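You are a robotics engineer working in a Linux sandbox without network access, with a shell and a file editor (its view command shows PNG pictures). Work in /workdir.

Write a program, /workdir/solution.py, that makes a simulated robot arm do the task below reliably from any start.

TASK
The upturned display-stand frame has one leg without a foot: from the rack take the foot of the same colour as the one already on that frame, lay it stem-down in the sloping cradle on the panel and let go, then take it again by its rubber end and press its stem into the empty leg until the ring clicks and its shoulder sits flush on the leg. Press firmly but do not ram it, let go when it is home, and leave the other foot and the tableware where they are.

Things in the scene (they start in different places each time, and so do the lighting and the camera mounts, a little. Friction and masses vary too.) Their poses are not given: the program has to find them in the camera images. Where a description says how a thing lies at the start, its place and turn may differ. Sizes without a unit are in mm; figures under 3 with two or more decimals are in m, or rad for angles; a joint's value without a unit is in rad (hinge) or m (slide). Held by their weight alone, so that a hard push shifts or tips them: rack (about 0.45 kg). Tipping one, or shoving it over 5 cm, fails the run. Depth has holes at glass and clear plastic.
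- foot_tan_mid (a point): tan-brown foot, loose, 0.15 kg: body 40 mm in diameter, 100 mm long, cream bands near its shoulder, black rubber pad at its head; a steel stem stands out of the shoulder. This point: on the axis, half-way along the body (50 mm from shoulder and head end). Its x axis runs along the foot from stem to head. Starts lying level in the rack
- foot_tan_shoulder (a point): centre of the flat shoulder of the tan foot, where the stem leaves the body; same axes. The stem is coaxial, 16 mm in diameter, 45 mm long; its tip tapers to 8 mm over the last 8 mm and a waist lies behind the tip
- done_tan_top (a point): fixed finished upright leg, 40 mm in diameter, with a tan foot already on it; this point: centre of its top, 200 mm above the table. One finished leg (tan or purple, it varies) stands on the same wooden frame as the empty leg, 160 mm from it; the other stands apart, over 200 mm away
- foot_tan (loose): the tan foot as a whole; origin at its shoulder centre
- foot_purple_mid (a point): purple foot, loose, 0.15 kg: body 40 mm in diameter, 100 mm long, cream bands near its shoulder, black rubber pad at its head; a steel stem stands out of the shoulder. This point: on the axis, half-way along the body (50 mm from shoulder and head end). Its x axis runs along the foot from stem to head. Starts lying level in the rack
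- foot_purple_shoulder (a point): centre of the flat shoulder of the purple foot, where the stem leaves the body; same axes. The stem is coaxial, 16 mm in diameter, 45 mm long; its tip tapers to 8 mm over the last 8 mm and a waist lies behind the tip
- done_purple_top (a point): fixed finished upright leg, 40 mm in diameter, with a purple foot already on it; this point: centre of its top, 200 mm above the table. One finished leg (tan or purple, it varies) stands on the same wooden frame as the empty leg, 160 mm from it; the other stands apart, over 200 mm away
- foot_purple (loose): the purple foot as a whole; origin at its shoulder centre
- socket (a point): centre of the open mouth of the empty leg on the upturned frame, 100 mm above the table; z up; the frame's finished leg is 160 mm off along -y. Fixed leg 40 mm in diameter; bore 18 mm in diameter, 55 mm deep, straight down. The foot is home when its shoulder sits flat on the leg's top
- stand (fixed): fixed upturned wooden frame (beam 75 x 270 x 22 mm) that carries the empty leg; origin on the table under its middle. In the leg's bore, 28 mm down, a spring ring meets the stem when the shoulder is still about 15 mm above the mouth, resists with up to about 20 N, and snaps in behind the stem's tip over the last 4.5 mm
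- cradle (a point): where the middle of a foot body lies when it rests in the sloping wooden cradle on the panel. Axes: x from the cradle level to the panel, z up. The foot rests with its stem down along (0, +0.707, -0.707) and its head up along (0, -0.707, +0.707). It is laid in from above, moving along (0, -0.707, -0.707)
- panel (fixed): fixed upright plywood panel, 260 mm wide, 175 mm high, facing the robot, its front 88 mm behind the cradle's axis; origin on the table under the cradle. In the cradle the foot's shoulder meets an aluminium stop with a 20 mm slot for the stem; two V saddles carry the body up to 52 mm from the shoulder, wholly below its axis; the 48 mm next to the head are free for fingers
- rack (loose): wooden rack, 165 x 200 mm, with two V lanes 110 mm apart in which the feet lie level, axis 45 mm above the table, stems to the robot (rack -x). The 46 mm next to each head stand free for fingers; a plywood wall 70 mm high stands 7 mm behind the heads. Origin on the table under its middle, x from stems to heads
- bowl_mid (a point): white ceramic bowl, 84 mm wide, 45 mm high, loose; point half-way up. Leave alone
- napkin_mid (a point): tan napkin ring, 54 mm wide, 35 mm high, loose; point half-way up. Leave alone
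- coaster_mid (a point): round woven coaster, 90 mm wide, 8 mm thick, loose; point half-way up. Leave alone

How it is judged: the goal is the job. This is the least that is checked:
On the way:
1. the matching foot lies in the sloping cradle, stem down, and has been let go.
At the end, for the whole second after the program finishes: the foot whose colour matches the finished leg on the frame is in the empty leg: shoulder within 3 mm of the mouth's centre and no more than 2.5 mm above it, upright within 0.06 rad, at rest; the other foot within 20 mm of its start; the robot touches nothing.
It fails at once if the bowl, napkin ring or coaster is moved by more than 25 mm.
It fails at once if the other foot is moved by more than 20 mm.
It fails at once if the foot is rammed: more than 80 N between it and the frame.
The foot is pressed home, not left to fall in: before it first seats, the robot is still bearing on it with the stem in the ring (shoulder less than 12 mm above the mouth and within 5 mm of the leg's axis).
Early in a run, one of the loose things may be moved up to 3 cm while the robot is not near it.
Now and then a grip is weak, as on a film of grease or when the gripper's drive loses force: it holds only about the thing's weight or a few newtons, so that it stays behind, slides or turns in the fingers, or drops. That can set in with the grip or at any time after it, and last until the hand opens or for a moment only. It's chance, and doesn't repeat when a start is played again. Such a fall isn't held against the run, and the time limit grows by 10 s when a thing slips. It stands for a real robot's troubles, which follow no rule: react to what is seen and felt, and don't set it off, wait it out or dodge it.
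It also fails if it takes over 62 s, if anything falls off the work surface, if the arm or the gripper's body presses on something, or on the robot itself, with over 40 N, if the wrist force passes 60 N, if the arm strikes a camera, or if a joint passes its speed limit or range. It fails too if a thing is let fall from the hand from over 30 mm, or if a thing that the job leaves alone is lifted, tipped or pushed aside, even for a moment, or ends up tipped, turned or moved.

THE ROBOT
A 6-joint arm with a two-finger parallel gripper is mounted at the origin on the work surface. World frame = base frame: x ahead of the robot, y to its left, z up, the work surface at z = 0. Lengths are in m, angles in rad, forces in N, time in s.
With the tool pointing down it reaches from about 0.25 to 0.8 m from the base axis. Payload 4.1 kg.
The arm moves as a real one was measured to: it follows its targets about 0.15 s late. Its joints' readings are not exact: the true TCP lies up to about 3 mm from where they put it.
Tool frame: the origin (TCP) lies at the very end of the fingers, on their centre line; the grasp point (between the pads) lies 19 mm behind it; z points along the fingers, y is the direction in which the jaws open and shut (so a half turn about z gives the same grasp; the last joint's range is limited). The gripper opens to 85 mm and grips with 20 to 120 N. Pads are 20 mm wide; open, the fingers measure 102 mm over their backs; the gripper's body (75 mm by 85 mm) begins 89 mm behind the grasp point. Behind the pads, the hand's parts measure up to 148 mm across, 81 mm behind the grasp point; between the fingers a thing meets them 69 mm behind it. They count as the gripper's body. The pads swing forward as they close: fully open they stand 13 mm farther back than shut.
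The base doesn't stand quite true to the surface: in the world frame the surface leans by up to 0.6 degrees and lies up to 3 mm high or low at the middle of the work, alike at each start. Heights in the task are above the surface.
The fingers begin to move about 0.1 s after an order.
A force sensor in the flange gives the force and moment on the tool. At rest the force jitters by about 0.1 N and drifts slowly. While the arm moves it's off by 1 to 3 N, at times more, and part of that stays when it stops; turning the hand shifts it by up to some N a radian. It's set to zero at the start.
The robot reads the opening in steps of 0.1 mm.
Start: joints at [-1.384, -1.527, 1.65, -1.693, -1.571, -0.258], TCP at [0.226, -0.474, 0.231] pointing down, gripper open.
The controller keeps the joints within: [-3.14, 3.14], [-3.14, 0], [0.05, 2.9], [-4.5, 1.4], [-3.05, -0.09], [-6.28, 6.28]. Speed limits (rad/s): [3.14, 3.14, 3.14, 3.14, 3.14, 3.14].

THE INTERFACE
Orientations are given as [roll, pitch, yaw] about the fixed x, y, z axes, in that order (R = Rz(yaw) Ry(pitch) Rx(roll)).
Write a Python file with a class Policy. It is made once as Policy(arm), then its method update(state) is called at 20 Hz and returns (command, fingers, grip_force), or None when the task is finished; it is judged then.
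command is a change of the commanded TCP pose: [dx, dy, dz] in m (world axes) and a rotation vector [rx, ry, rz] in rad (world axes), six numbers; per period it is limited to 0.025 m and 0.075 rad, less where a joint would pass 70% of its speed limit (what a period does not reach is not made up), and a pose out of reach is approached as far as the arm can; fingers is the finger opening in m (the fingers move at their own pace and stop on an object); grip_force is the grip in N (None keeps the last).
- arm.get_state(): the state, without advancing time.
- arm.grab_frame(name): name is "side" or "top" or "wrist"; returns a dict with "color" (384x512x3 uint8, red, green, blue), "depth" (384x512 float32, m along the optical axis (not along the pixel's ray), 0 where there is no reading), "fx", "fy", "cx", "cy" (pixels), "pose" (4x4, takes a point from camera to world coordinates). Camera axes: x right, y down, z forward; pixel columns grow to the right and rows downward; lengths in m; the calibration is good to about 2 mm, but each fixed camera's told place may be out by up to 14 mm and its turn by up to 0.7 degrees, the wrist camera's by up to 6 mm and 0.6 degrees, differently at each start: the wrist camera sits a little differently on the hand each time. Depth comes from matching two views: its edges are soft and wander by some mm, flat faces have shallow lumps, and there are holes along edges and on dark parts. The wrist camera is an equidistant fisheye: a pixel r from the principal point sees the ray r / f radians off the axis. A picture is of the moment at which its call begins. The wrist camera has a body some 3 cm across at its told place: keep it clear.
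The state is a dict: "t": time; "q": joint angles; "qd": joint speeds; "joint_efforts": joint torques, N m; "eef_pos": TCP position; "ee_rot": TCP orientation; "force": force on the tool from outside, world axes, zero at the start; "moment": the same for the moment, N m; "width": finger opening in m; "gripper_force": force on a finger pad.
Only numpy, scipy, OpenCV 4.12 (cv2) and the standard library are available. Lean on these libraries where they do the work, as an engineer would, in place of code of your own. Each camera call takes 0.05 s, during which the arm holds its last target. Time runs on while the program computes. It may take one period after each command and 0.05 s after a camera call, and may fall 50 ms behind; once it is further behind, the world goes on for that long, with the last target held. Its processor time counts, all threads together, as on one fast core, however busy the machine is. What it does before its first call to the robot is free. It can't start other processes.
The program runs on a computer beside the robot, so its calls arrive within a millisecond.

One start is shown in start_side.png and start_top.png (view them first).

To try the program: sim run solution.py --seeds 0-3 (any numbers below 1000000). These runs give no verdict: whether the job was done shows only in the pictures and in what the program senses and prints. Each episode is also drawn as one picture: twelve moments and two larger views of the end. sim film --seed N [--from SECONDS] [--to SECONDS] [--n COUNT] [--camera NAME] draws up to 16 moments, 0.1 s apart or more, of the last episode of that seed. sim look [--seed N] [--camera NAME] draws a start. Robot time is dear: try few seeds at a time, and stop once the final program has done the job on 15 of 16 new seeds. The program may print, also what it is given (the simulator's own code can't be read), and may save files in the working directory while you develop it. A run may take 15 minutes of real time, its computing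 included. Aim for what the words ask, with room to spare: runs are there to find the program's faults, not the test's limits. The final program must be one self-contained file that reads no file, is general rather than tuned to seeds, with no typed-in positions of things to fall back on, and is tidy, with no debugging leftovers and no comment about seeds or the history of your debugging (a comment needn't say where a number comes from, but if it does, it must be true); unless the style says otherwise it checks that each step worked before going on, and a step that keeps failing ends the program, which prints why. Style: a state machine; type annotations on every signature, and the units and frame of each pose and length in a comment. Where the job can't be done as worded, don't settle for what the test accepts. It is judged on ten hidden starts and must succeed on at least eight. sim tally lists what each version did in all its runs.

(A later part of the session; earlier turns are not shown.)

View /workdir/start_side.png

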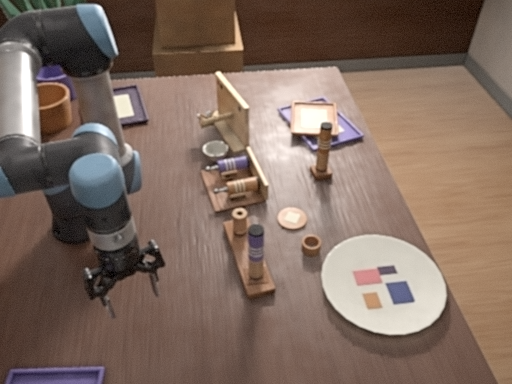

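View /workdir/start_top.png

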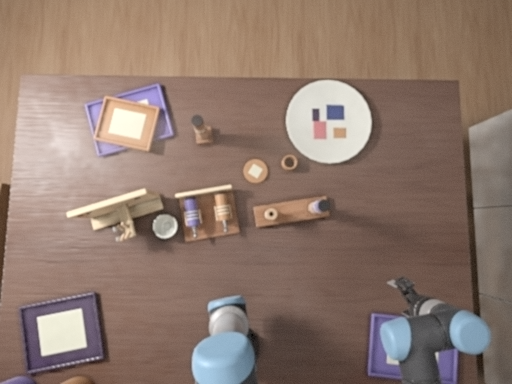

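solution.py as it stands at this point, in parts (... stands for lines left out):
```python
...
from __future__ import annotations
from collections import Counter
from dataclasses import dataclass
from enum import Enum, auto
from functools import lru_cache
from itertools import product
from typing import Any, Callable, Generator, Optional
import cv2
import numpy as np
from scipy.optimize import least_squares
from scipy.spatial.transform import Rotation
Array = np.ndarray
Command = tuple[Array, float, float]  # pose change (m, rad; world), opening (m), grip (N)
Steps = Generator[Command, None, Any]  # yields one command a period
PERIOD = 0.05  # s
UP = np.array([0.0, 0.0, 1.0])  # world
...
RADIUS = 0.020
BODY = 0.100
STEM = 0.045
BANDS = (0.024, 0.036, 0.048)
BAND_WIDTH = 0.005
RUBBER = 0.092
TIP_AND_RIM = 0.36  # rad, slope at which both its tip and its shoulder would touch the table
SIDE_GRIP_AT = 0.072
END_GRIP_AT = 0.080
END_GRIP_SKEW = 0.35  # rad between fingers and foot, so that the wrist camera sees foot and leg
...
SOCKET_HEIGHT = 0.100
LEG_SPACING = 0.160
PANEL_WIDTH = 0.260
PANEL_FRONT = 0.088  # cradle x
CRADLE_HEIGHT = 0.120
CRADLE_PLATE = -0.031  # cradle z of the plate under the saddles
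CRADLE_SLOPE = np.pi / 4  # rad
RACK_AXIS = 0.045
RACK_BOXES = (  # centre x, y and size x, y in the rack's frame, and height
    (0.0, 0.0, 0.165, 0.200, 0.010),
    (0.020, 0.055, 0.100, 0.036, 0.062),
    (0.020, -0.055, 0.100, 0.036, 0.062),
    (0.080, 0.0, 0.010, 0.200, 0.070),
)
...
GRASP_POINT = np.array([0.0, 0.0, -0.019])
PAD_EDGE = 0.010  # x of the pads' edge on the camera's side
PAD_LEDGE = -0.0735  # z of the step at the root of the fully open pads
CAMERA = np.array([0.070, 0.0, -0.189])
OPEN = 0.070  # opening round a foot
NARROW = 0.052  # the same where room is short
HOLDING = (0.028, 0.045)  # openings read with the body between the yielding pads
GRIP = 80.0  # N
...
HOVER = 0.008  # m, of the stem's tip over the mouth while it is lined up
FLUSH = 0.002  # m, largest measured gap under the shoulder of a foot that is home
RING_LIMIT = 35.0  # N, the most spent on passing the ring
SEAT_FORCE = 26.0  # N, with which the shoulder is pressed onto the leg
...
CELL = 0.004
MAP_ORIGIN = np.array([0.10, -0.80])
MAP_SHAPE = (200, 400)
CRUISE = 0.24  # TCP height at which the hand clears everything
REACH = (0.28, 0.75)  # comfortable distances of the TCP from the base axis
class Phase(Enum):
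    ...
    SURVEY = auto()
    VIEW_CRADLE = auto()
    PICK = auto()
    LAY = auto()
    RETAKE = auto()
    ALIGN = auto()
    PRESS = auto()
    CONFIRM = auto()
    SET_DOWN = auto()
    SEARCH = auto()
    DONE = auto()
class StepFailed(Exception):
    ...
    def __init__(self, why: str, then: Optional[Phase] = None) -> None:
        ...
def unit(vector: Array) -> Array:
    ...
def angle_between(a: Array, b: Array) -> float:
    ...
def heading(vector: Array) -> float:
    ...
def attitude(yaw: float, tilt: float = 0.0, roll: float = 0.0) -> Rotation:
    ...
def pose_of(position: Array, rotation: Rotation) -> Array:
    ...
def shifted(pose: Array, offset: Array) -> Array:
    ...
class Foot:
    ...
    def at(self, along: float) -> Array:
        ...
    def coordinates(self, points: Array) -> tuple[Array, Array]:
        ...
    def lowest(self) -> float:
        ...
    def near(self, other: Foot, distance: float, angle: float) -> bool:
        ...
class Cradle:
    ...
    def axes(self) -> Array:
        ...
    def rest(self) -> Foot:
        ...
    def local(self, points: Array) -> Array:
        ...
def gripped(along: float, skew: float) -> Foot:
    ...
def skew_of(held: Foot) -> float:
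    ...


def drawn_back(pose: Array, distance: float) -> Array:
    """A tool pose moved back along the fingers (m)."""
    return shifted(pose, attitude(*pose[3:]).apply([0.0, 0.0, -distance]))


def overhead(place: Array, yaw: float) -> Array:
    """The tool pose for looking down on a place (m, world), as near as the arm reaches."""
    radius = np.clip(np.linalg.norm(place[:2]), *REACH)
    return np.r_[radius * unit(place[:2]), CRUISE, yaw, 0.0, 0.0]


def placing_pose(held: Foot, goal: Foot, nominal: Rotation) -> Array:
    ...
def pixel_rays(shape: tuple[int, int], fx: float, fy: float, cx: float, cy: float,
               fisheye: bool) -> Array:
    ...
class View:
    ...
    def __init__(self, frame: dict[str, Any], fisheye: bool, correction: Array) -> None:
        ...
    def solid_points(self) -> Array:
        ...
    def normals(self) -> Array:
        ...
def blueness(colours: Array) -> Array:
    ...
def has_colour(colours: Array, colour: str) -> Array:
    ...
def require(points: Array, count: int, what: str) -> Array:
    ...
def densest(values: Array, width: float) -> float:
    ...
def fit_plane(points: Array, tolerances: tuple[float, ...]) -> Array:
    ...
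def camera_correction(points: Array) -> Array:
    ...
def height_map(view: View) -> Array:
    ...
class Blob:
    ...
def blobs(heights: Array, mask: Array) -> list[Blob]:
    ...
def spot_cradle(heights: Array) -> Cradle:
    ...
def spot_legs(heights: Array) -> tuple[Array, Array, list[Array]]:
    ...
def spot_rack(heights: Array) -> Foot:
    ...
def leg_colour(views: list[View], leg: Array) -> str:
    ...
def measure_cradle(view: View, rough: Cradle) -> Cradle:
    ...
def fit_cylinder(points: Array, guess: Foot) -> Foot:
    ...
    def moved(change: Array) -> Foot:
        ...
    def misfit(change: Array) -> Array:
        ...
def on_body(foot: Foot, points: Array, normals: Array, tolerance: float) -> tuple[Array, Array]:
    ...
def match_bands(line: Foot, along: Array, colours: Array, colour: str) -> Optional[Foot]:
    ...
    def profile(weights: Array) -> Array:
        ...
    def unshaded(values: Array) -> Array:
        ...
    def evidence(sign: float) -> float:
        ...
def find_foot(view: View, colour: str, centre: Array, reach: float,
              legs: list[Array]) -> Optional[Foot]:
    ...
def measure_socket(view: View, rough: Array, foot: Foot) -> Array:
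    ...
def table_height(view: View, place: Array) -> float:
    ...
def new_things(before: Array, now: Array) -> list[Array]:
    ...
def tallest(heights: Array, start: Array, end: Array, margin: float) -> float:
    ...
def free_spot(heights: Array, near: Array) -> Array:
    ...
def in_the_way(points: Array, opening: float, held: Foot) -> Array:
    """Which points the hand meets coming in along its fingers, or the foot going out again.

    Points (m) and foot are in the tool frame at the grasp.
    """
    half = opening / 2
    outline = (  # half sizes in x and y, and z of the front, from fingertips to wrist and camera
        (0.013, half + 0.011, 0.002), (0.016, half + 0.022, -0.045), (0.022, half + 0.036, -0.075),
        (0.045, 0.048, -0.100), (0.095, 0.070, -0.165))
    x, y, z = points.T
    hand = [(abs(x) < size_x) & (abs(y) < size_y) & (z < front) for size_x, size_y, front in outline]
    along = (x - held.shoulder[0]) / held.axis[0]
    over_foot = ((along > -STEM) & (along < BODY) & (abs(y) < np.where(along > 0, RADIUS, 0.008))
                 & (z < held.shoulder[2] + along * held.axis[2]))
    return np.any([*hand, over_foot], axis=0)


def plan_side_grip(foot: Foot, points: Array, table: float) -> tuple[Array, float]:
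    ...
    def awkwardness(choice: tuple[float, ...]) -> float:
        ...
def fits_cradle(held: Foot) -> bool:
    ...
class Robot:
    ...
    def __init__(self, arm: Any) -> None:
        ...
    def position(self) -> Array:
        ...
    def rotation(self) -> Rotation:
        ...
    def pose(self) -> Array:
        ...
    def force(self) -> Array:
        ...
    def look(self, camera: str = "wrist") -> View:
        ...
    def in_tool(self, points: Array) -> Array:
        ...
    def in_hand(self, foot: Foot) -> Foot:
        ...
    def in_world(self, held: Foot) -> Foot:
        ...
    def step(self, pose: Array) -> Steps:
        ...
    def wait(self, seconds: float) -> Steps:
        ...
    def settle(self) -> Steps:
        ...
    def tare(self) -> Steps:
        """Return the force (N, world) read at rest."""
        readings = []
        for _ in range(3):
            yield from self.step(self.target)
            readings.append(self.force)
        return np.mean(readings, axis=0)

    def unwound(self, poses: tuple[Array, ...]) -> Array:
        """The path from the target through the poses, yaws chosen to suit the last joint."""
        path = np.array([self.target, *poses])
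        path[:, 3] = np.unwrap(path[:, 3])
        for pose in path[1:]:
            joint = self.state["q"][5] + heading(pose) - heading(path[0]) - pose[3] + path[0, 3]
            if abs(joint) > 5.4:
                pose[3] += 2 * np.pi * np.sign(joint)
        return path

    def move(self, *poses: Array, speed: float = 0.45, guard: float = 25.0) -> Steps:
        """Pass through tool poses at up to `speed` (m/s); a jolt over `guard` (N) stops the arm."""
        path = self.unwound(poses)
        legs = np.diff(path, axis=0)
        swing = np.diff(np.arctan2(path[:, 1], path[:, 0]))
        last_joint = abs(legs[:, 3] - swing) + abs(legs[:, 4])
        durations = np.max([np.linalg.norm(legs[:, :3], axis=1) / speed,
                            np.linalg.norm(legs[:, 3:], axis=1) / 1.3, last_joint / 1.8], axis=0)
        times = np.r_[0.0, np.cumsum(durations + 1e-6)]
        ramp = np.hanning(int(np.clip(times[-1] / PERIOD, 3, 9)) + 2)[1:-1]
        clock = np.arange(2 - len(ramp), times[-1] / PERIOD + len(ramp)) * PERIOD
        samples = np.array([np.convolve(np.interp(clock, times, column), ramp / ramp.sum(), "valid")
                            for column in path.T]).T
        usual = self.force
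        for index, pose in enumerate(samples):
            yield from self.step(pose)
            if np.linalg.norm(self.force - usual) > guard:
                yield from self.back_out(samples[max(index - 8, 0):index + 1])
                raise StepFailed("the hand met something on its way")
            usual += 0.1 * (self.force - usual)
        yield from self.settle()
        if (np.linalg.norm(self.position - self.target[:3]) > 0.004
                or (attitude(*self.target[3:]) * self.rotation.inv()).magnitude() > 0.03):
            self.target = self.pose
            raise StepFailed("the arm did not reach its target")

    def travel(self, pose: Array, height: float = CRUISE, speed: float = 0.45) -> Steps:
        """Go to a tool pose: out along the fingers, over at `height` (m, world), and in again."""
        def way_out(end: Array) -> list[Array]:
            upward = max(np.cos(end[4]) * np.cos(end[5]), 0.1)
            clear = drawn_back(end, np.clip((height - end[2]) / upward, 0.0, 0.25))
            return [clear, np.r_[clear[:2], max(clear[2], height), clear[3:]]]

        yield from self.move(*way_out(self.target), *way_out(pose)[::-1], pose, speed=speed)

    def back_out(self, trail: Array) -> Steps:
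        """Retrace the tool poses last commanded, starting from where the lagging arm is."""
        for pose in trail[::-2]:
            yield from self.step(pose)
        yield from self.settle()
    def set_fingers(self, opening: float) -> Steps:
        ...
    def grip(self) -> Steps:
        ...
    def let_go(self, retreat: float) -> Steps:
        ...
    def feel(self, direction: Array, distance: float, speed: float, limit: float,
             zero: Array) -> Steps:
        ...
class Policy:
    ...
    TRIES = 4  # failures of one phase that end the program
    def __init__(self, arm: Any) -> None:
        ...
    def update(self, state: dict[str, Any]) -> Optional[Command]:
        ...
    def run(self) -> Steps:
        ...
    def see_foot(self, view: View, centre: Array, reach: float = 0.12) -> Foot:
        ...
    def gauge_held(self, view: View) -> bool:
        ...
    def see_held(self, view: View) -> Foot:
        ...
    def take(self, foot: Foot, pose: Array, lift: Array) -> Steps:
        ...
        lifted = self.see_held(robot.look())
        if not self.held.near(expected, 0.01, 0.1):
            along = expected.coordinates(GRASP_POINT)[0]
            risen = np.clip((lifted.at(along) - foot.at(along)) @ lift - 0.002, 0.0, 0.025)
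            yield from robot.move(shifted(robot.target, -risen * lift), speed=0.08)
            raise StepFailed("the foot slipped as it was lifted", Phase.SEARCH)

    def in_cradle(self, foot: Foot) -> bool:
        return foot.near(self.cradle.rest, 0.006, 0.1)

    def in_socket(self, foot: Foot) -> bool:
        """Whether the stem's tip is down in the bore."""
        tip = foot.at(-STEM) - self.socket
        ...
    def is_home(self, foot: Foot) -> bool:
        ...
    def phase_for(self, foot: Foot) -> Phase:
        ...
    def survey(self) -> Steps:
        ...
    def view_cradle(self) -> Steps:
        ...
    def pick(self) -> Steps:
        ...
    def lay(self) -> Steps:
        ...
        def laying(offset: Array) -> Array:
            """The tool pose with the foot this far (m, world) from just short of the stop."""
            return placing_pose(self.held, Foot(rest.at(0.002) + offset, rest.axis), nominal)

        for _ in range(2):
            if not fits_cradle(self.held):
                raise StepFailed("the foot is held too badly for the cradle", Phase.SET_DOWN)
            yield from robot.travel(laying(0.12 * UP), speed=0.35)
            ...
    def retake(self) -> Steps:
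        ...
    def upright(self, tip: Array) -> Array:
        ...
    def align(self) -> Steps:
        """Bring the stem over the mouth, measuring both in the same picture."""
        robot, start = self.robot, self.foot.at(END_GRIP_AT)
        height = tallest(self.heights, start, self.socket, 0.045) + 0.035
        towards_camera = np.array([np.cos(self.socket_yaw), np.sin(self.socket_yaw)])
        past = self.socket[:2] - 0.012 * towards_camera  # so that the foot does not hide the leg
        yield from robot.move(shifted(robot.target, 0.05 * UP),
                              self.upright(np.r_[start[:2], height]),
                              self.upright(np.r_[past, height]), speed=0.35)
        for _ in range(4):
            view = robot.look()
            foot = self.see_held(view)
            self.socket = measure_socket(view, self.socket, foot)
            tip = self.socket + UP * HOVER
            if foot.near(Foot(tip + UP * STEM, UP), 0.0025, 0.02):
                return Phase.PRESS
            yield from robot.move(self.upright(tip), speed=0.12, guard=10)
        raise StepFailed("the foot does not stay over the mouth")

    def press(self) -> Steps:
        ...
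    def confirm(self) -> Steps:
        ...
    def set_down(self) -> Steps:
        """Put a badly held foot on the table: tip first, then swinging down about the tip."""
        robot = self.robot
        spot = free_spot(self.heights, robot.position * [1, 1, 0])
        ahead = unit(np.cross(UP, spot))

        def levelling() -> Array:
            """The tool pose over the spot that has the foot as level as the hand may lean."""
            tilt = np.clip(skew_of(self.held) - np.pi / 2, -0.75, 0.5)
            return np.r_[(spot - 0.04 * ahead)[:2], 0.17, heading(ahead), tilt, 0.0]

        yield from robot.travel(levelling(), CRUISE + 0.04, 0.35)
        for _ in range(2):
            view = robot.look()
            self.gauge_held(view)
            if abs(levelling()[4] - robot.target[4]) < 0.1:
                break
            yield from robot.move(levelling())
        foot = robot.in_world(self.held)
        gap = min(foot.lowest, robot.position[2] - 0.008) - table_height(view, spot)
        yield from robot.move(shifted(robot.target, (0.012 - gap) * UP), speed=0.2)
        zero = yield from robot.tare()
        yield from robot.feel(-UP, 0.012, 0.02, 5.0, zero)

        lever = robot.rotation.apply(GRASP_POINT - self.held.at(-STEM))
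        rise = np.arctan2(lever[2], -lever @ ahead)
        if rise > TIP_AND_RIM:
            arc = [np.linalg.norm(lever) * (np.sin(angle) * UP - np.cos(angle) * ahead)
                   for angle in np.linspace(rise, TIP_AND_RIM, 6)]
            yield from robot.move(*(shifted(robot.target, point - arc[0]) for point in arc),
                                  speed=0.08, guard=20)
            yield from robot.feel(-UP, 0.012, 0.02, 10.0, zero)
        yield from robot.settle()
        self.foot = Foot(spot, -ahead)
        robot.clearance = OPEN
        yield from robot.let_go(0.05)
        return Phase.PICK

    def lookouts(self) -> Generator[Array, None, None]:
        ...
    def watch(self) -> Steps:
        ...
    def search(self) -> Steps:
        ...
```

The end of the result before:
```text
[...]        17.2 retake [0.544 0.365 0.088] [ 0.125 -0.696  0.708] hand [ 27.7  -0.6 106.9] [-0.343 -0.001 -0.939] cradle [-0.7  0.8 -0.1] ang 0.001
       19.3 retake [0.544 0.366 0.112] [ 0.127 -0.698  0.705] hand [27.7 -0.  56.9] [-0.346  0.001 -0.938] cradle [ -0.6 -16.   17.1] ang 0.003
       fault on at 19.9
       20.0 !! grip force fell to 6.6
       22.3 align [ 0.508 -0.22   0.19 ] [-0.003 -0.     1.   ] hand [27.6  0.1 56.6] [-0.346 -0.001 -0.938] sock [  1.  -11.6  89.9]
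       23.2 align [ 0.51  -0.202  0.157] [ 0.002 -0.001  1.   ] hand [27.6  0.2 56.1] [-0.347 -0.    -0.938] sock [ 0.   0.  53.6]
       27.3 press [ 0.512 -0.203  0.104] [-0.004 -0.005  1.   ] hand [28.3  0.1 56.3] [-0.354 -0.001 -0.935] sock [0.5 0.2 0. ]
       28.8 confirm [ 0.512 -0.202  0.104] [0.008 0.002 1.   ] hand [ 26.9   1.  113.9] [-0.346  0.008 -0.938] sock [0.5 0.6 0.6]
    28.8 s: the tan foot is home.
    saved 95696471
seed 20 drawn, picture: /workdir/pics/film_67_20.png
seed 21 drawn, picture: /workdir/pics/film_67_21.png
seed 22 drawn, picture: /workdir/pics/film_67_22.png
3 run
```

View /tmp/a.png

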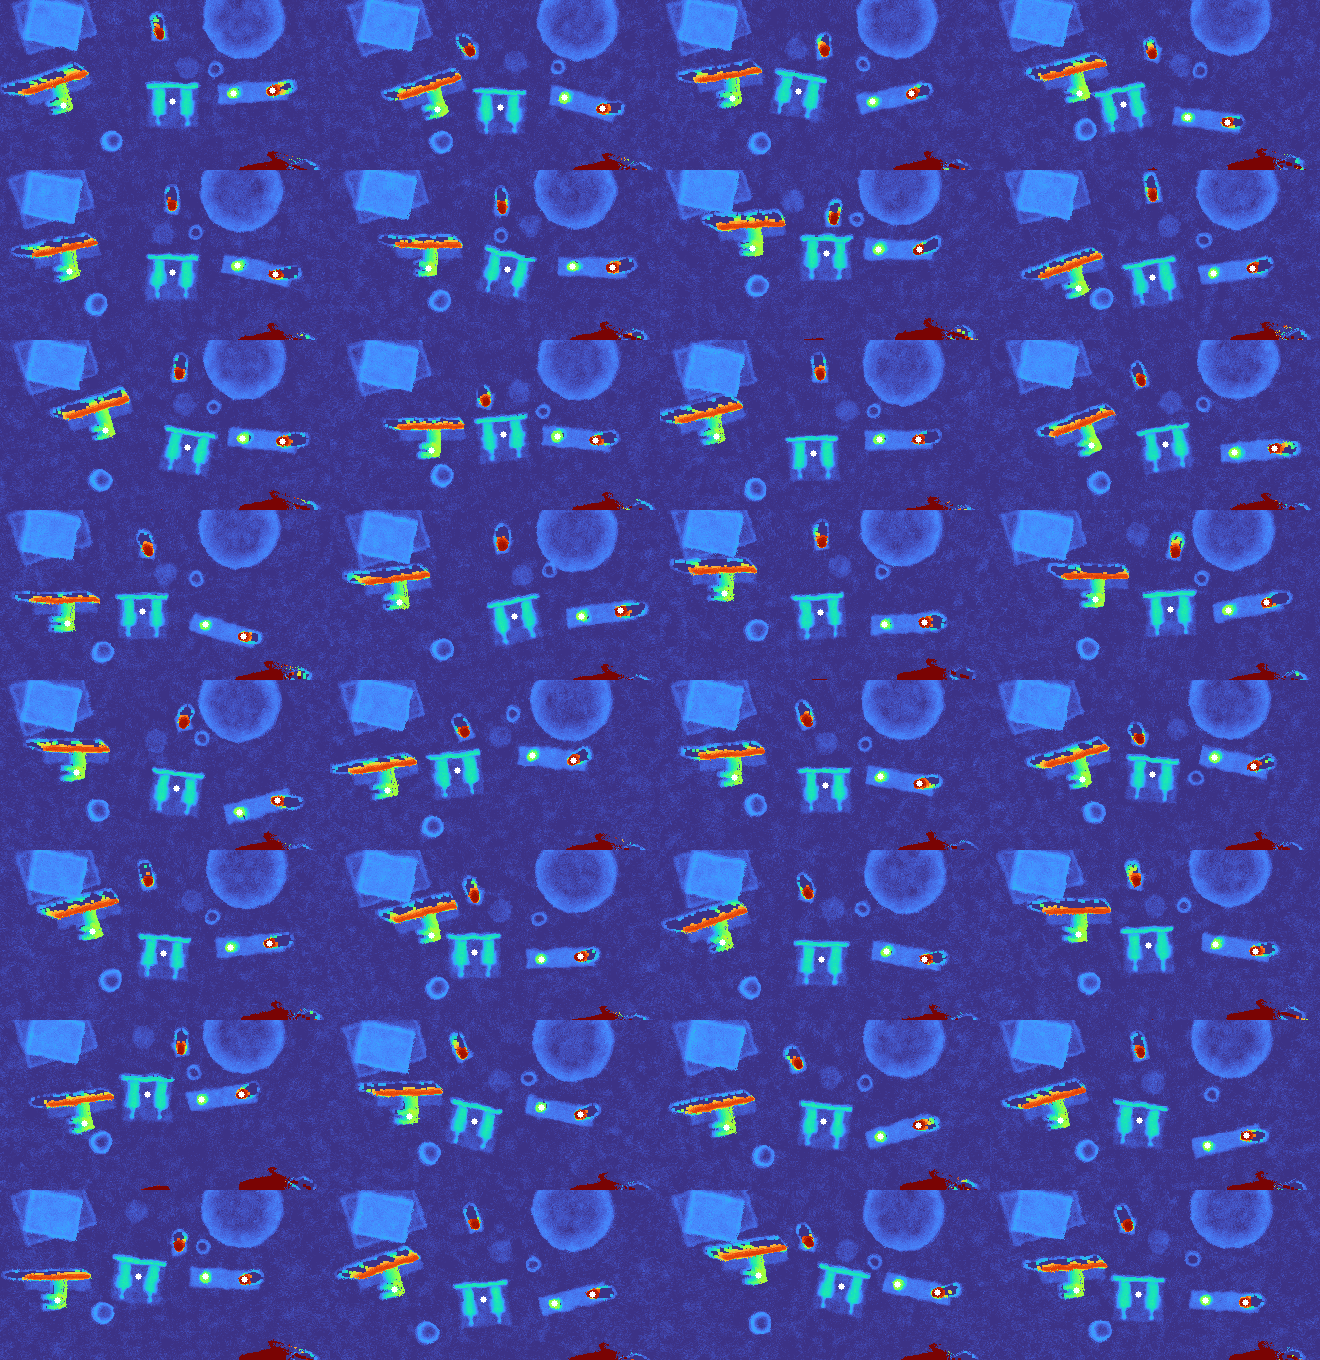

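```bash
cd /workdir; python3 - <<'E'
t=open('solution.py').read()
def rep(a,b):
    global t
    assert t.count(a)==1,a
    t=t.replace(a,b)
a=t.index("    def unwound(");b=t.index("    def move(")
t=t[:a]+t[b:]
rep("        path = self.unwound(poses)\n","        path = np.array([self.target, *poses])\n        path[:, 3] = np.unwrap(path[:, 3])\n")
rep('''        yield from self.move(*way_out(self.target), *way_out(pose)[::-1], pose, speed=speed)
''','''        leave, arrive = way_out(self.target), way_out(pose)[::-1]
        turn = (pose[3] - self.target[3] + np.pi) % (2 * np.pi) - np.pi
        last_joint = self.state["q"][5] + heading(pose) - heading(self.target) - turn
        if abs(last_joint) > 5.0 and abs(turn) > 0.3:  # near its limit: turn the long way round
            turn += 2 * np.pi * np.sign(last_joint)
        halfway = (leave[-1] + arrive[0]) / 2
        halfway[:2], halfway[3] = within_reach(halfway), self.target[3] + turn / 2
        yield from self.move(*leave, halfway, *arrive, pose, speed=speed)
''')
rep('''def overhead(place''','''def within_reach(place: Array) -> Array:
    """The nearest x and y (m, world) to a place that the arm reaches with ease."""
    return np.clip(np.linalg.norm(place[:2]), *REACH) * unit(place[:2])


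def overhead(place''')
rep('''    radius = np.clip(np.linalg.norm(place[:2]), *REACH)
    return np.r_[radius * unit(place[:2]), CRUISE, yaw, 0.0, 0.0]''','''    return np.r_[within_reach(place), CRUISE, yaw, 0.0, 0.0]''')
rep("self.socket, 0.045) + 0.035","self.socket, 0.055) + 0.035")
rep("yield from robot.travel(laying(0.12 * UP), speed=0.35)","yield from self.carry(laying(0.12 * UP))")
rep("yield from robot.travel(levelling(), CRUISE + 0.04, 0.35)","yield from self.carry(levelling())")
rep('''    def in_cradle(self''','''    def carry(self, pose: Array) -> Steps:
        """Travel to a tool pose, high enough to clear things even if the foot swings down."""
        hanging = END_GRIP_AT + STEM  # m below the grasp point
        height = tallest(self.heights, self.robot.position, pose, 0.04) + hanging
        yield from self.robot.travel(pose, float(np.clip(height, CRUISE, 0.33)), speed=0.35)

    def in_cradle(self''')
rep('''        (0.045, 0.048, -0.100), (0.095, 0.070, -0.165))
    x, y, z = points.T
    hand = [(abs(x) < size_x) & (abs(y) < size_y) & (z < front) for size_x, size_y, front in outline]
''','''        (0.045, 0.048, -0.100), (0.055, 0.060, -0.190))
    x, y, z = points.T
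    hand = [(abs(x) < half_x) & (abs(y) < half_y) & (z < front) for half_x, half_y, front in outline]
    camera = (np.hypot(x - CAMERA[0], y) < 0.03) & (z < CAMERA[2] + 0.025)
''')
rep("np.any([*hand, over_foot]","np.any([*hand, camera, over_foot]")
rep("from fingertips to wrist and camera","from the fingertips to the wrist")
open('solution.py','w').write(t)
E
cat -n solution.py | sed -n '1,100p;560,1100p'; awk 'length>100{print FILENAME": "FNR": "length}' solution.py
```

```text
     1	"""Fit the matching foot to the empty leg of the stand, by way of the cradle.
     2	
     3	Units: m, rad, N, s.  Frames:
     4	  world   the robot's base: x ahead, y left, z up.
     5	  tool    origin at the TCP, z along the fingers, y across the jaws, camera on the +x side.
     6	  cradle  origin at the middle of a resting foot, x towards the panel, y down the foot from
     7	          head to stem, z out of the saddles.
     8	A tool pose is [x, y, z, yaw, tilt, roll] in the world; with no tilt or roll the tool points down.
     9	"""
    10	from __future__ import annotations
    11	
    12	from collections import Counter
    13	from dataclasses import dataclass
    14	from enum import Enum, auto
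    15	from functools import lru_cache
    16	from itertools import product
    17	from typing import Any, Callable, Generator, Optional
    18	
    19	import cv2
    20	import numpy as np
    21	from scipy.optimize import least_squares
    22	from scipy.spatial.transform import Rotation
    23	
    24	Array = np.ndarray
    25	Command = tuple[Array, float, float]  # pose change (m, rad; world), opening (m), grip (N)
    26	Steps = Generator[Command, None, Any]  # yields one command a period
    27	
    28	PERIOD = 0.05  # s
    29	UP = np.array([0.0, 0.0, 1.0])  # world
    30	
    31	# The foot; lengths in m, places along its axis from the shoulder.
    32	RADIUS = 0.020
    33	BODY = 0.100
    34	STEM = 0.045
    35	BANDS = (0.024, 0.036, 0.048)
    36	BAND_WIDTH = 0.005
    37	RUBBER = 0.092
    38	TIP_AND_RIM = 0.36  # rad, slope at which both its tip and its shoulder would touch the table
    39	SIDE_GRIP_AT = 0.072
    40	END_GRIP_AT = 0.080
    41	END_GRIP_SKEW = 0.35  # rad between fingers and foot, so that the wrist camera sees foot and leg
    42	
    43	# The fixtures; heights in m above the table, other lengths in m.
    44	SOCKET_HEIGHT = 0.100
    45	LEG_SPACING = 0.160
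    46	PANEL_WIDTH = 0.260
    47	PANEL_FRONT = 0.088  # cradle x
    48	CRADLE_HEIGHT = 0.120
    49	CRADLE_PLATE = -0.031  # cradle z of the plate under the saddles
    50	CRADLE_SLOPE = np.pi / 4  # rad
    51	RACK_AXIS = 0.045
    52	RACK_BOXES = (  # centre x, y and size x, y in the rack's frame, and height
    53	    (0.0, 0.0, 0.165, 0.200, 0.010),
    54	    (0.020, 0.055, 0.100, 0.036, 0.062),
    55	    (0.020, -0.055, 0.100, 0.036, 0.062),
    56	    (0.080, 0.0, 0.010, 0.200, 0.070),
    57	)
    58	
    59	# The hand; m in the tool frame.
    60	GRASP_POINT = np.array([0.0, 0.0, -0.019])
    61	PAD_EDGE = 0.010  # x of the pads' edge on the camera's side
    62	PAD_LEDGE = -0.0735  # z of the step at the root of the fully open pads
    63	CAMERA = np.array([0.070, 0.0, -0.189])
    64	OPEN = 0.070  # opening round a foot
    65	NARROW = 0.052  # the same where room is short
    66	HOLDING = (0.028, 0.045)  # openings read with the body between the yielding pads
    67	GRIP = 80.0  # N
    68	
    69	# Pressing home.
    70	HOVER = 0.008  # m, of the stem's tip over the mouth while it is lined up
    71	FLUSH = 0.002  # m, largest measured gap under the shoulder of a foot that is home
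    72	RING_LIMIT = 35.0  # N, the most spent on passing the ring
    73	SEAT_FORCE = 26.0  # N, with which the shoulder is pressed onto the leg
    74	
    75	# The height map of the work area; m in the world.
    76	CELL = 0.004
    77	MAP_ORIGIN = np.array([0.10, -0.80])
    78	MAP_SHAPE = (200, 400)
    79	CRUISE = 0.24  # TCP height at which the hand clears everything
    80	REACH = (0.28, 0.75)  # comfortable distances of the TCP from the base axis
    81	
    82	
    83	class Phase(Enum):
    84	    """The states of the job."""
    85	    SURVEY = auto()
    86	    VIEW_CRADLE = auto()
    87	    PICK = auto()
    88	    LAY = auto()
    89	    RETAKE = auto()
    90	    ALIGN = auto()
    91	    PRESS = auto()
    92	    CONFIRM = auto()
    93	    SET_DOWN = auto()
    94	    SEARCH = auto()
    95	    DONE = auto()
    96	
    97	
    98	class StepFailed(Exception):
    99	    """A step did not work; `then` is the phase to go on with, None for the same one again."""
   100	
   560	    points = points[(along < -STEM - 0.003) | (np.linalg.norm(out, axis=1) > 0.011)]
   561	    high = require(points[abs(points[:, 2] - rough[2]) < 0.012], 150, "the empty leg's top")
   562	    height = densest(high[:, 2], 0.002)
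   563	    centre = high[abs(high[:, 2] - height) < 0.0015, :2].mean(axis=0).astype(float)
   564	    below = points[points[:, 2] < height - 0.006, :2]
   565	    for tolerance in (0.012, 0.004):
   566	        side = require(below[abs(np.linalg.norm(below - centre, axis=1) - RADIUS) < tolerance], 100,
   567	                       "the empty leg's side")
   568	        fit = least_squares(lambda at: np.linalg.norm(side - at, axis=1) - RADIUS, centre,
   569	                            loss="cauchy", f_scale=tolerance / 6)
   570	        centre = fit.x
   571	    if np.median(abs(fit.fun)) > 0.0015:
   572	        raise StepFailed("what stands at the socket's place is not a round leg")
   573	    return np.r_[centre, height]
   574	
   575	
   576	def table_height(view: View, place: Array) -> float:
   577	    """The table's z (m, world) around a place (m, world)."""
   578	    near = np.linalg.norm(view.points[:, :2] - place[:2], axis=1) < 0.2
   579	    return densest(require(view.points[near & (abs(view.points[:, 2]) < 0.015), 2], 300,
   580	                           "the table"), 0.003)
   581	
   582	
   583	def new_things(before: Array, now: Array) -> list[Array]:
   584	    """Places (m, world x and y) where something as low as a lying foot has appeared."""
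   585	    risen = (now - cv2.dilate(before, np.ones((3, 3))) > 0.018) & (now < 0.17)
   586	    risen &= cv2.dilate(now, np.ones((5, 5))) < 0.22  # not the fringe of the arm
   587	    found = [b for b in blobs(now, cv2.morphologyEx(risen.astype(np.uint8), cv2.MORPH_OPEN,
   588	                                                    np.ones((4, 4))) > 0) if b.length > 0.04]
   589	    return [b.centre for b in sorted(found, key=lambda b: abs(b.length - BODY))]
   590	
   591	
   592	# ---------------------------------------------------------------------------------- planning
   593	
   594	def tallest(heights: Array, start: Array, end: Array, margin: float) -> float:
   595	    """The greatest height (m) on the map within `margin` (m) of a stretch (m, world)."""
   596	    mask = np.zeros(MAP_SHAPE, np.uint8)
   597	    ends = (((point[:2] - MAP_ORIGIN) / CELL).astype(int)[::-1].tolist() for point in (start, end))
   598	    cv2.line(mask, *ends, 1, round(2 * margin / CELL))
   599	    return float(heights[mask > 0].max(initial=0.0))
   600	
   601	
   602	def free_spot(heights: Array, near: Array) -> Array:
   603	    """The nearest place (m, world) where a foot can lie square to the arm on the bare table."""
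   604	    smooth = cv2.blur(heights, (5, 5))
   605	    spots = [np.array([radius * np.cos(bearing), radius * np.sin(bearing), 0.0])
   606	             for radius, bearing in product(np.arange(0.29, 0.6, 0.03), np.arange(-1.1, 1.11, 0.1))]
   607	    for spot in sorted(spots, key=lambda spot: np.linalg.norm(spot - near)):
   608	        ahead = unit(np.cross(UP, spot))
   609	        if (tallest(smooth, spot - 0.07 * ahead, spot + 0.05 * ahead, 0.085) < 0.009
   610	                and tallest(smooth, spot - 0.22 * ahead, spot, 0.09) < 0.08):  # the leaning hand
   611	            return spot
   612	    raise StepFailed("there is no room on the table to put the foot down")
   613	
   614	
   615	def in_the_way(points: Array, opening: float, held: Foot) -> Array:
   616	    """Which points the hand meets coming in along its fingers, or the foot going out again.
   617	
   618	    Points (m) and foot are in the tool frame at the grasp.
   619	    """
   620	    half = opening / 2
   621	    outline = (  # half sizes in x and y, and z of the front, from the fingertips to the wrist
   622	        (0.013, half + 0.011, 0.002), (0.016, half + 0.022, -0.045), (0.022, half + 0.036, -0.075),
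   623	        (0.045, 0.048, -0.100), (0.055, 0.060, -0.190))
   624	    x, y, z = points.T
   625	    hand = [(abs(x) < half_x) & (abs(y) < half_y) & (z < front) for half_x, half_y, front in outline]
   626	    camera = (np.hypot(x - CAMERA[0], y) < 0.03) & (z < CAMERA[2] + 0.025)
   627	    along = (x - held.shoulder[0]) / held.axis[0]
   628	    over_foot = ((along > -STEM) & (along < BODY) & (abs(y) < np.where(along > 0, RADIUS, 0.008))
   629	                 & (z < held.shoulder[2] + along * held.axis[2]))
   630	    return np.any([*hand, camera, over_foot], axis=0)
   631	
   632	
   633	def plan_side_grip(foot: Foot, points: Array, table: float) -> tuple[Array, float]:
   634	    """The tool pose and opening (m) for taking a lying foot clear of the points (m, world)."""
   635	    points = points[np.linalg.norm(points - foot.at(BODY / 2), axis=1) < 0.3]
   636	    along, out = foot.coordinates(points)
   637	    own = (np.linalg.norm(out, axis=1) < RADIUS + 0.006) & (along > -0.055) & (along < BODY + 0.005)
   638	    points = points[~own & (points[:, 2] > table + 0.005)][::3]
   639	    slope = float(np.arcsin(foot.axis[2]))
   640	    choices = product((SIDE_GRIP_AT, 0.082, 0.066, 0.045, 0.025), (0.0, -0.35, 0.35, -0.7, 0.7),
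   641	                      (0.0, -0.25, 0.25, -0.5, 0.5), (0.0, 0.006, 0.011), (OPEN, NARROW))
   642	
   643	    def awkwardness(choice: tuple[float, ...]) -> float:
   644	        place, lean, roll, shallow, opening = choice
   645	        return (25 * abs(place - SIDE_GRIP_AT) + 0.5 * abs(lean) + abs(slope + lean) + abs(roll)
   646	                + 20 * shallow + 8 * (OPEN - opening))
   647	
   648	    for place, lean, roll, shallow, opening in sorted(choices, key=awkwardness):
   649	        axes = (Rotation.from_rotvec(roll * foot.axis)
   650	                * attitude(heading(-foot.axis), slope + lean)).as_matrix()
   651	        position = foot.at(place) - axes @ (GRASP_POINT + [0.0, 0.0, shallow])
   652	        lowest = position[2] - abs(axes[2]) @ [PAD_EDGE, opening / 2 + 0.008, 0.0]
   653	        wrist = np.linalg.norm((position - 0.3 * axes[:, 2])[:2])
   654	        if lowest < table + 0.003 or not 0.2 < wrist < 0.8:
   655	            continue
   656	        held = Foot((foot.shoulder - position) @ axes, foot.axis @ axes)
   657	        if in_the_way((points - position) @ axes, opening, held).sum() < 8:
   658	            return pose_of(position, Rotation.from_matrix(axes)), opening
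   659	    raise StepFailed("there is no room for the fingers round the foot")
   660	
   661	
   662	def fits_cradle(held: Foot) -> bool:
   663	    """Whether a foot held so (tool frame) can be laid in with the fingers clear of the saddles."""
   664	    along, out = held.coordinates(GRASP_POINT)
   665	    return bool(0.062 < along < 0.1 and np.linalg.norm(out) < 0.016 and 0.0 < skew_of(held) < 2.0)
   666	
   667	
   668	# ------------------------------------------------------------------------------------ motion
   669	
   670	class Robot:
   671	    """Motions, grips and looks, each a generator of commands."""
   672	
   673	    def __init__(self, arm: Any) -> None:
   674	        self.arm = arm
   675	        self.state = arm.get_state()
   676	        self.target = self.pose  # the commanded tool pose
   677	        self.opening = 0.085  # m, commanded
   678	        self.clearance = OPEN  # m, the opening there is room for round the foot
   679	        self.holding = False
   680	        self.slack = 0.0  # s for which the pads have borne no force
   681	        self.camera_shift = np.zeros(3)  # m, tool frame: true less told place of the wrist camera
   682	
   683	    @property
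   684	    def position(self) -> Array:
   685	        """The TCP (m, world)."""
   686	        return np.array(self.state["eef_pos"])
   687	
   688	    @property
   689	    def rotation(self) -> Rotation:
   690	        """Tool to world."""
   691	        return Rotation.from_euler("xyz", self.state["ee_rot"])
   692	
   693	    @property
   694	    def pose(self) -> Array:
   695	        """The measured tool pose."""
   696	        return pose_of(self.position, self.rotation)
   697	
   698	    @property
   699	    def force(self) -> Array:
   700	        """The force on the tool (N, world), with the sensor's wandering offset."""
   701	        return np.array(self.state["force"])
   702	
   703	    def look(self, camera: str = "wrist") -> View:
   704	        wrist = camera == "wrist"
   705	        correction = self.rotation.apply(self.camera_shift) if wrist else np.zeros(3)
   706	        return View(self.arm.grab_frame(camera), wrist, correction)
   707	
   708	    def in_tool(self, points: Array) -> Array:
   709	        """World points in the tool frame (m)."""
   710	        return self.rotation.inv().apply(points - self.position)
   711	
   712	    def in_hand(self, foot: Foot) -> Foot:
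   713	        """A foot's world pose in the tool frame."""
   714	        return Foot(self.in_tool(foot.shoulder), self.rotation.inv().apply(foot.axis))
   715	
   716	    def in_world(self, held: Foot) -> Foot:
   717	        """The world pose of a foot given in the tool frame."""
   718	        return Foot(self.position + self.rotation.apply(held.shoulder),
   719	                    self.rotation.apply(held.axis))
   720	
   721	    def step(self, pose: Array) -> Steps:
   722	        """Command a tool pose for one period."""
   723	        turn = attitude(*pose[3:]) * attitude(*self.target[3:]).inv()
   724	        change = np.r_[pose[:3] - self.target[:3], turn.as_rotvec()]
   725	        self.target = pose
   726	        yield change, self.opening, GRIP
   727	        self.slack = self.slack + PERIOD if self.state["gripper_force"] < 0.2 else 0.0
   728	        if self.holding and (self.state["width"] < HOLDING[0] or self.slack > 0.3):
   729	            self.holding = False
   730	            raise StepFailed("the foot slipped out of the hand", Phase.SEARCH)
   731	
   732	    def wait(self, seconds: float) -> Steps:
   733	        for _ in range(round(seconds / PERIOD)):
   734	            yield from self.step(self.target)
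   735	
   736	    def settle(self) -> Steps:
   737	        """Wait until the arm has caught up with its target."""
   738	        yield from self.wait(0.15)
   739	        for _ in range(20):
   740	            if np.abs(self.state["qd"]).max() < 0.012:
   741	                return
   742	            yield from self.step(self.target)
   743	
   744	    def tare(self) -> Steps:
   745	        """Return the force (N, world) read at rest."""
   746	        readings = []
   747	        for _ in range(3):
   748	            yield from self.step(self.target)
   749	            readings.append(self.force)
   750	        return np.mean(readings, axis=0)
   751	
   752	    def move(self, *poses: Array, speed: float = 0.45, guard: float = 25.0) -> Steps:
< truncated lines 294-387 >
...  846	
   847	
   848	# ------------------------------------------------------------------------------------- the job
   849	
   850	class Policy:
   851	    """The state machine: each phase checks its own result and names the next phase."""
   852	
   853	    TRIES = 4  # failures of one phase that end the program
   854	
   855	    def __init__(self, arm: Any) -> None:
   856	        self.robot = Robot(arm)
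   857	        self.colour = ""
   858	        self.heights = np.zeros(MAP_SHAPE)  # m above the table, at the start
   859	        self.legs: list[Array] = []  # m, world x and y of the finished legs
   860	        self.cradle: Optional[Cradle] = None
   861	        self.socket: Optional[Array] = None  # m, world: centre of the mouth
   862	        self.socket_yaw = 0.0  # rad, world: from the finished leg to the empty one
   863	        self.foot: Optional[Foot] = None  # where the foot was last seen or put
   864	        self.held: Optional[Foot] = None  # tool frame: how it was last seen to sit in the hand
   865	        self.machine = self.run()
   866	
   867	    def update(self, state: dict[str, Any]) -> Optional[Command]:
   868	        self.robot.state = state
   869	        return next(self.machine, None)
   870	
   871	    def run(self) -> Steps:
   872	        handlers: dict[Phase, Callable[[], Steps]] = {
   873	            Phase.SURVEY: self.survey, Phase.VIEW_CRADLE: self.view_cradle, Phase.PICK: self.pick,
   874	            Phase.LAY: self.lay, Phase.RETAKE: self.retake, Phase.ALIGN: self.align,
   875	            Phase.PRESS: self.press, Phase.CONFIRM: self.confirm, Phase.SET_DOWN: self.set_down,
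   876	            Phase.SEARCH: self.search,
   877	        }
   878	        failures: Counter[Phase] = Counter()
   879	        phase = Phase.SURVEY
   880	        while phase is not Phase.DONE:
   881	            try:
   882	                phase = yield from handlers[phase]()
   883	            except StepFailed as failure:
   884	                failures[phase] += 1
   885	                print(f"{self.robot.state['t']:.1f} s, {phase.name}: {failure}")
   886	                if failures[phase] >= self.TRIES:
   887	                    print(f"Giving up: {phase.name} failed {self.TRIES} times.")
   888	                    return
   889	                phase = failure.then or phase
   890	        print(f"{self.robot.state['t']:.1f} s: the {self.colour} foot is home.")
   891	
   892	    def see_foot(self, view: View, centre: Array, reach: float = 0.12) -> Foot:
   893	        """Find the foot within `reach` (m) of `centre` (m, world)."""
   894	        foot = find_foot(view, self.colour, centre, reach, self.legs)
   895	        if foot is None:
   896	            raise StepFailed("the foot is not where it was expected", Phase.SEARCH)
   897	        self.foot = foot
   898	        return foot
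   899	
   900	    def gauge_held(self, view: View) -> bool:
   901	        """Update how the foot sits in the hand; False if that could only be guessed."""
   902	        robot = self.robot
   903	        foot = find_foot(view, self.colour, robot.position, 0.14, self.legs)
   904	        if foot is not None:
   905	            self.foot, self.held = foot, robot.in_hand(foot)
   906	            along, out = self.held.coordinates(GRASP_POINT)
   907	            if np.linalg.norm(out) < 0.045 and 0.0 < along < BODY + 0.03:
   908	                return True
   909	        points = robot.in_tool(view.points) - GRASP_POINT
   910	        between_pads = points[(abs(points) < [0.03, 0.012, 0.045]).all(axis=1)]
   911	        if len(between_pads) < 300:
   912	            raise StepFailed("the foot is no longer in the hand", Phase.SEARCH)
   913	        sight = unit(CAMERA - GRASP_POINT)  # a foot shows no bands when it is seen end-on
   914	        self.held = Foot(GRASP_POINT + (np.median(between_pads @ sight) - BODY) * sight, sight)
   915	        return False
   916	
   917	    def see_held(self, view: View) -> Foot:
   918	        """Measure how the foot sits in the hand; returns its world pose."""
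   919	        if not (self.gauge_held(view) or self.gauge_held(self.robot.look())):
   920	            raise StepFailed("the foot has turned out of sight in the hand", Phase.SET_DOWN)
   921	        return self.foot
   922	
   923	    def take(self, foot: Foot, pose: Array, lift: Array) -> Steps:
   924	        """Grip the foot at a tool pose and lift it a little along a world direction.
   925	
   926	        A foot that does not come along as it was gripped is put back.
   927	        """
   928	        robot = self.robot
   929	        yield from robot.move(pose, speed=0.12, guard=12)
   930	        yield from robot.grip()
   931	        expected = robot.in_hand(foot)
   932	        yield from robot.move(shifted(pose, 0.025 * lift), speed=0.12)
   933	        lifted = self.see_held(robot.look())
   934	        if not self.held.near(expected, 0.01, 0.1):
   935	            along = expected.coordinates(GRASP_POINT)[0]
   936	            risen = np.clip((lifted.at(along) - foot.at(along)) @ lift - 0.002, 0.0, 0.025)
   937	            yield from robot.move(shifted(robot.target, -risen * lift), speed=0.08)
   938	            raise StepFailed("the foot slipped as it was lifted", Phase.SEARCH)
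   939	
   940	    def carry(self, pose: Array) -> Steps:
   941	        """Travel to a tool pose, high enough to clear things even if the foot swings down."""
   942	        hanging = END_GRIP_AT + STEM  # m below the grasp point
   943	        height = tallest(self.heights, self.robot.position, pose, 0.04) + hanging
   944	        yield from self.robot.travel(pose, float(np.clip(height, CRUISE, 0.33)), speed=0.35)
   945	
   946	    def in_cradle(self, foot: Foot) -> bool:
   947	        return foot.near(self.cradle.rest, 0.006, 0.1)
   948	
   949	    def in_socket(self, foot: Foot) -> bool:
   950	        """Whether the stem's tip is down in the bore."""
   951	        tip = foot.at(-STEM) - self.socket
   952	        return bool(np.linalg.norm(tip[:2]) < 0.009 and tip[2] < -0.015 and foot.axis[2] > 0.9)
   953	
   954	    def is_home(self, foot: Foot) -> bool:
   955	        return bool(foot.near(Foot(self.socket, UP), 0.004, 0.055)
   956	                    and foot.shoulder[2] - self.socket[2] <= FLUSH)
   957	
   958	    def phase_for(self, foot: Foot) -> Phase:
   959	        """How to go on with a foot that is out of the hand."""
   960	        if self.is_home(foot):
   961	            return Phase.DONE
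   962	        return Phase.RETAKE if self.in_cradle(foot) or self.in_socket(foot) else Phase.PICK
   963	
   964	    def survey(self) -> Steps:
   965	        """Calibrate the wrist camera on the fingers and find the fixtures from above."""
   966	        robot = self.robot
   967	        yield from robot.wait(PERIOD)
   968	        wrist, top, side = (robot.look(camera) for camera in ("wrist", "top", "side"))
   969	        robot.camera_shift += camera_correction(robot.in_tool(wrist.points))
   970	        self.heights = height_map(top)
   971	        self.cradle = spot_cradle(self.heights)
   972	        socket, leg, self.legs = spot_legs(self.heights)
   973	        self.socket, self.socket_yaw = np.r_[socket, SOCKET_HEIGHT], heading(socket - leg)
   974	        self.colour = leg_colour([top, side], leg)
   975	        self.foot = spot_rack(self.heights)
   976	        return Phase.VIEW_CRADLE
   977	
   978	    def view_cradle(self) -> Steps:
   979	        """Measure the empty cradle from above."""
   980	        yield from self.robot.travel(overhead(self.cradle.centre, self.cradle.yaw + np.pi / 2))
   981	        self.cradle = measure_cradle(self.robot.look(), self.cradle)
   982	        return Phase.PICK
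   983	
   984	    def pick(self) -> Steps:
   985	        """Take the lying foot across its body, near the head."""
   986	        robot = self.robot
   987	        yield from robot.travel(overhead(self.foot.at(BODY / 2), heading(-self.foot.axis)))
   988	        view = robot.look()
   989	        foot = self.see_foot(view, self.foot.at(BODY / 2), 0.17)
   990	        if self.phase_for(foot) is not Phase.PICK:
   991	            return self.phase_for(foot)
   992	        seen = view.solid_points()
   993	        tall = self.heights > 0.06
   994	        mapped = np.c_[MAP_ORIGIN + (np.argwhere(tall) + 0.5) * CELL, self.heights[tall]]
   995	        around = np.vstack([seen[robot.in_tool(seen)[:, 2] > 0.02],
   996	                            mapped[robot.in_tool(mapped)[:, 0] < -0.11]])  # hidden by the hand
   997	        pose, robot.clearance = plan_side_grip(foot, around, table_height(view, foot.shoulder))
   998	        robot.opening = robot.clearance
   999	        yield from robot.travel(drawn_back(pose, 0.05), speed=0.3)
  1000	        closer = self.see_foot(robot.look(), foot.at(BODY / 2))
  1001	        if not closer.near(foot, 0.006, 0.08):
  1002	            raise StepFailed("the foot has moved")
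  1003	        pose = shifted(pose, closer.at(SIDE_GRIP_AT) - foot.at(SIDE_GRIP_AT))
  1004	        yield from self.take(closer, pose, robot.rotation.apply(-UP))
  1005	        return Phase.LAY
  1006	
  1007	    def lay(self) -> Steps:
  1008	        """Lay the foot in the cradle and let go."""
  1009	        robot, rest, out = self.robot, self.cradle.rest, self.cradle.axes[:, 2]
  1010	        nominal = attitude(self.cradle.yaw + np.pi / 2, CRADLE_SLOPE)
  1011	
  1012	        def laying(offset: Array) -> Array:
  1013	            """The tool pose with the foot this far (m, world) from just short of the stop."""
  1014	            return placing_pose(self.held, Foot(rest.at(0.002) + offset, rest.axis), nominal)
  1015	
  1016	        for _ in range(2):
  1017	            if not fits_cradle(self.held):
  1018	                raise StepFailed("the foot is held too badly for the cradle", Phase.SET_DOWN)
  1019	            yield from self.carry(laying(0.12 * UP))
  1020	            before = self.held
  1021	            self.see_held(robot.look())
  1022	            if self.held.near(before, 0.008, 0.08):
  1023	                break
  1024	        else:
  1025	            raise StepFailed("the foot is loose in the fingers", Phase.SET_DOWN)
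  1026	        yield from robot.move(laying(0.03 * out), speed=0.25, guard=10)
  1027	        before = self.held
  1028	        self.see_held(robot.look())
  1029	        if not self.held.near(before, 0.005, 0.06):
  1030	            raise StepFailed("the foot slipped above the cradle")
  1031	        yield from robot.move(laying(0.003 * out), speed=0.08, guard=10)
  1032	        zero = yield from robot.tare()
  1033	        yield from robot.feel(-out, 0.004, 0.008, 4.0, zero)
  1034	        yield from robot.settle()
  1035	        if not self.see_held(robot.look()).near(rest, 0.008, 0.15):
  1036	            raise StepFailed("the foot did not go into the saddles")
  1037	        robot.clearance = OPEN
  1038	        yield from robot.let_go(0.03)
  1039	        self.foot = rest
  1040	        return Phase.RETAKE
  1041	
  1042	    def retake(self) -> Steps:
  1043	        """Take the foot by its rubber end: from the cradle, or from the leg if it stuck there."""
  1044	        robot, held = self.robot, gripped(END_GRIP_AT, END_GRIP_SKEW)
  1045	        from_leg = self.in_socket(self.foot)
  1046	        nominal = (attitude(self.socket_yaw, END_GRIP_SKEW) if from_leg else
  1047	                   attitude(self.cradle.yaw + np.pi / 2, END_GRIP_SKEW - CRADLE_SLOPE))
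  1048	        robot.opening = robot.clearance = OPEN
  1049	        hover = drawn_back(placing_pose(held, self.foot, nominal), 0.05)
  1050	        if np.linalg.norm(hover[:3] - robot.position) > 0.1:
  1051	            yield from robot.travel(hover)
  1052	        else:
  1053	            yield from robot.move(hover)
  1054	        foot = self.see_foot(robot.look(), self.foot.at(BODY / 2))
  1055	        if not (self.in_socket(foot) if from_leg else self.in_cradle(foot)):
  1056	            raise StepFailed("the foot does not lie as it was left", Phase.SEARCH)
  1057	        yield from self.take(foot, placing_pose(held, foot, nominal), foot.axis if from_leg else UP)
  1058	        return Phase.ALIGN
  1059	
  1060	    def upright(self, tip: Array) -> Array:
  1061	        """The tool pose that holds the foot upright with its stem's tip at a point (m, world)."""
  1062	        return placing_pose(self.held, Foot(tip + UP * STEM, UP),
  1063	                            attitude(self.socket_yaw, END_GRIP_SKEW))
  1064	
  1065	    def align(self) -> Steps:
  1066	        """Bring the stem over the mouth, measuring both in the same picture."""
  1067	        robot, start = self.robot, self.foot.at(END_GRIP_AT)
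  1068	        height = tallest(self.heights, start, self.socket, 0.055) + 0.035
  1069	        towards_camera = np.array([np.cos(self.socket_yaw), np.sin(self.socket_yaw)])
  1070	        past = self.socket[:2] - 0.012 * towards_camera  # so that the foot does not hide the leg
  1071	        yield from robot.move(shifted(robot.target, 0.05 * UP),
  1072	                              self.upright(np.r_[start[:2], height]),
  1073	                              self.upright(np.r_[past, height]), speed=0.35)
  1074	        for _ in range(4):
  1075	            view = robot.look()
  1076	            foot = self.see_held(view)
  1077	            self.socket = measure_socket(view, self.socket, foot)
  1078	            tip = self.socket + UP * HOVER
  1079	            if foot.near(Foot(tip + UP * STEM, UP), 0.0025, 0.02):
  1080	                return Phase.PRESS
  1081	            yield from robot.move(self.upright(tip), speed=0.12, guard=10)
  1082	        raise StepFailed("the foot does not stay over the mouth")
  1083	
  1084	    def press(self) -> Steps:
  1085	        """Feed the stem into the bore and press it through the ring onto the shoulder."""
  1086	        robot = self.robot
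  1087	        yield from robot.step(self.upright(self.socket + UP * HOVER))
  1088	        zero = yield from robot.tare()
  1089	        gap = 0.019  # m from shoulder to leg, with the stem just short of the ring
  1090	        if (yield from robot.feel(-UP, HOVER + STEM - gap, 0.025, 10.0, zero)):
  1091	            raise StepFailed("the stem did not enter the bore", Phase.ALIGN)
  1092	        for _ in range(2):
  1093	            firm = ((yield from robot.feel(-UP, gap - 0.0015, 0.012, RING_LIMIT, zero))
  1094	                    or (yield from robot.feel(-UP, 0.006, 0.005, SEAT_FORCE, zero)))
  1095	            yield from robot.settle()
  1096	            foot = self.see_held(robot.look())
  1097	            gap = foot.shoulder[2] - self.socket[2]
  1098	            if not self.in_socket(foot) or (firm and gap > FLUSH):
  1099	                raise StepFailed(f"the stem stuck with the shoulder {gap * 1000:.0f} mm up",
  1100	                                 Phase.ALIGN)
solution.py: 625: 101
solution.py: 1163: 102
```

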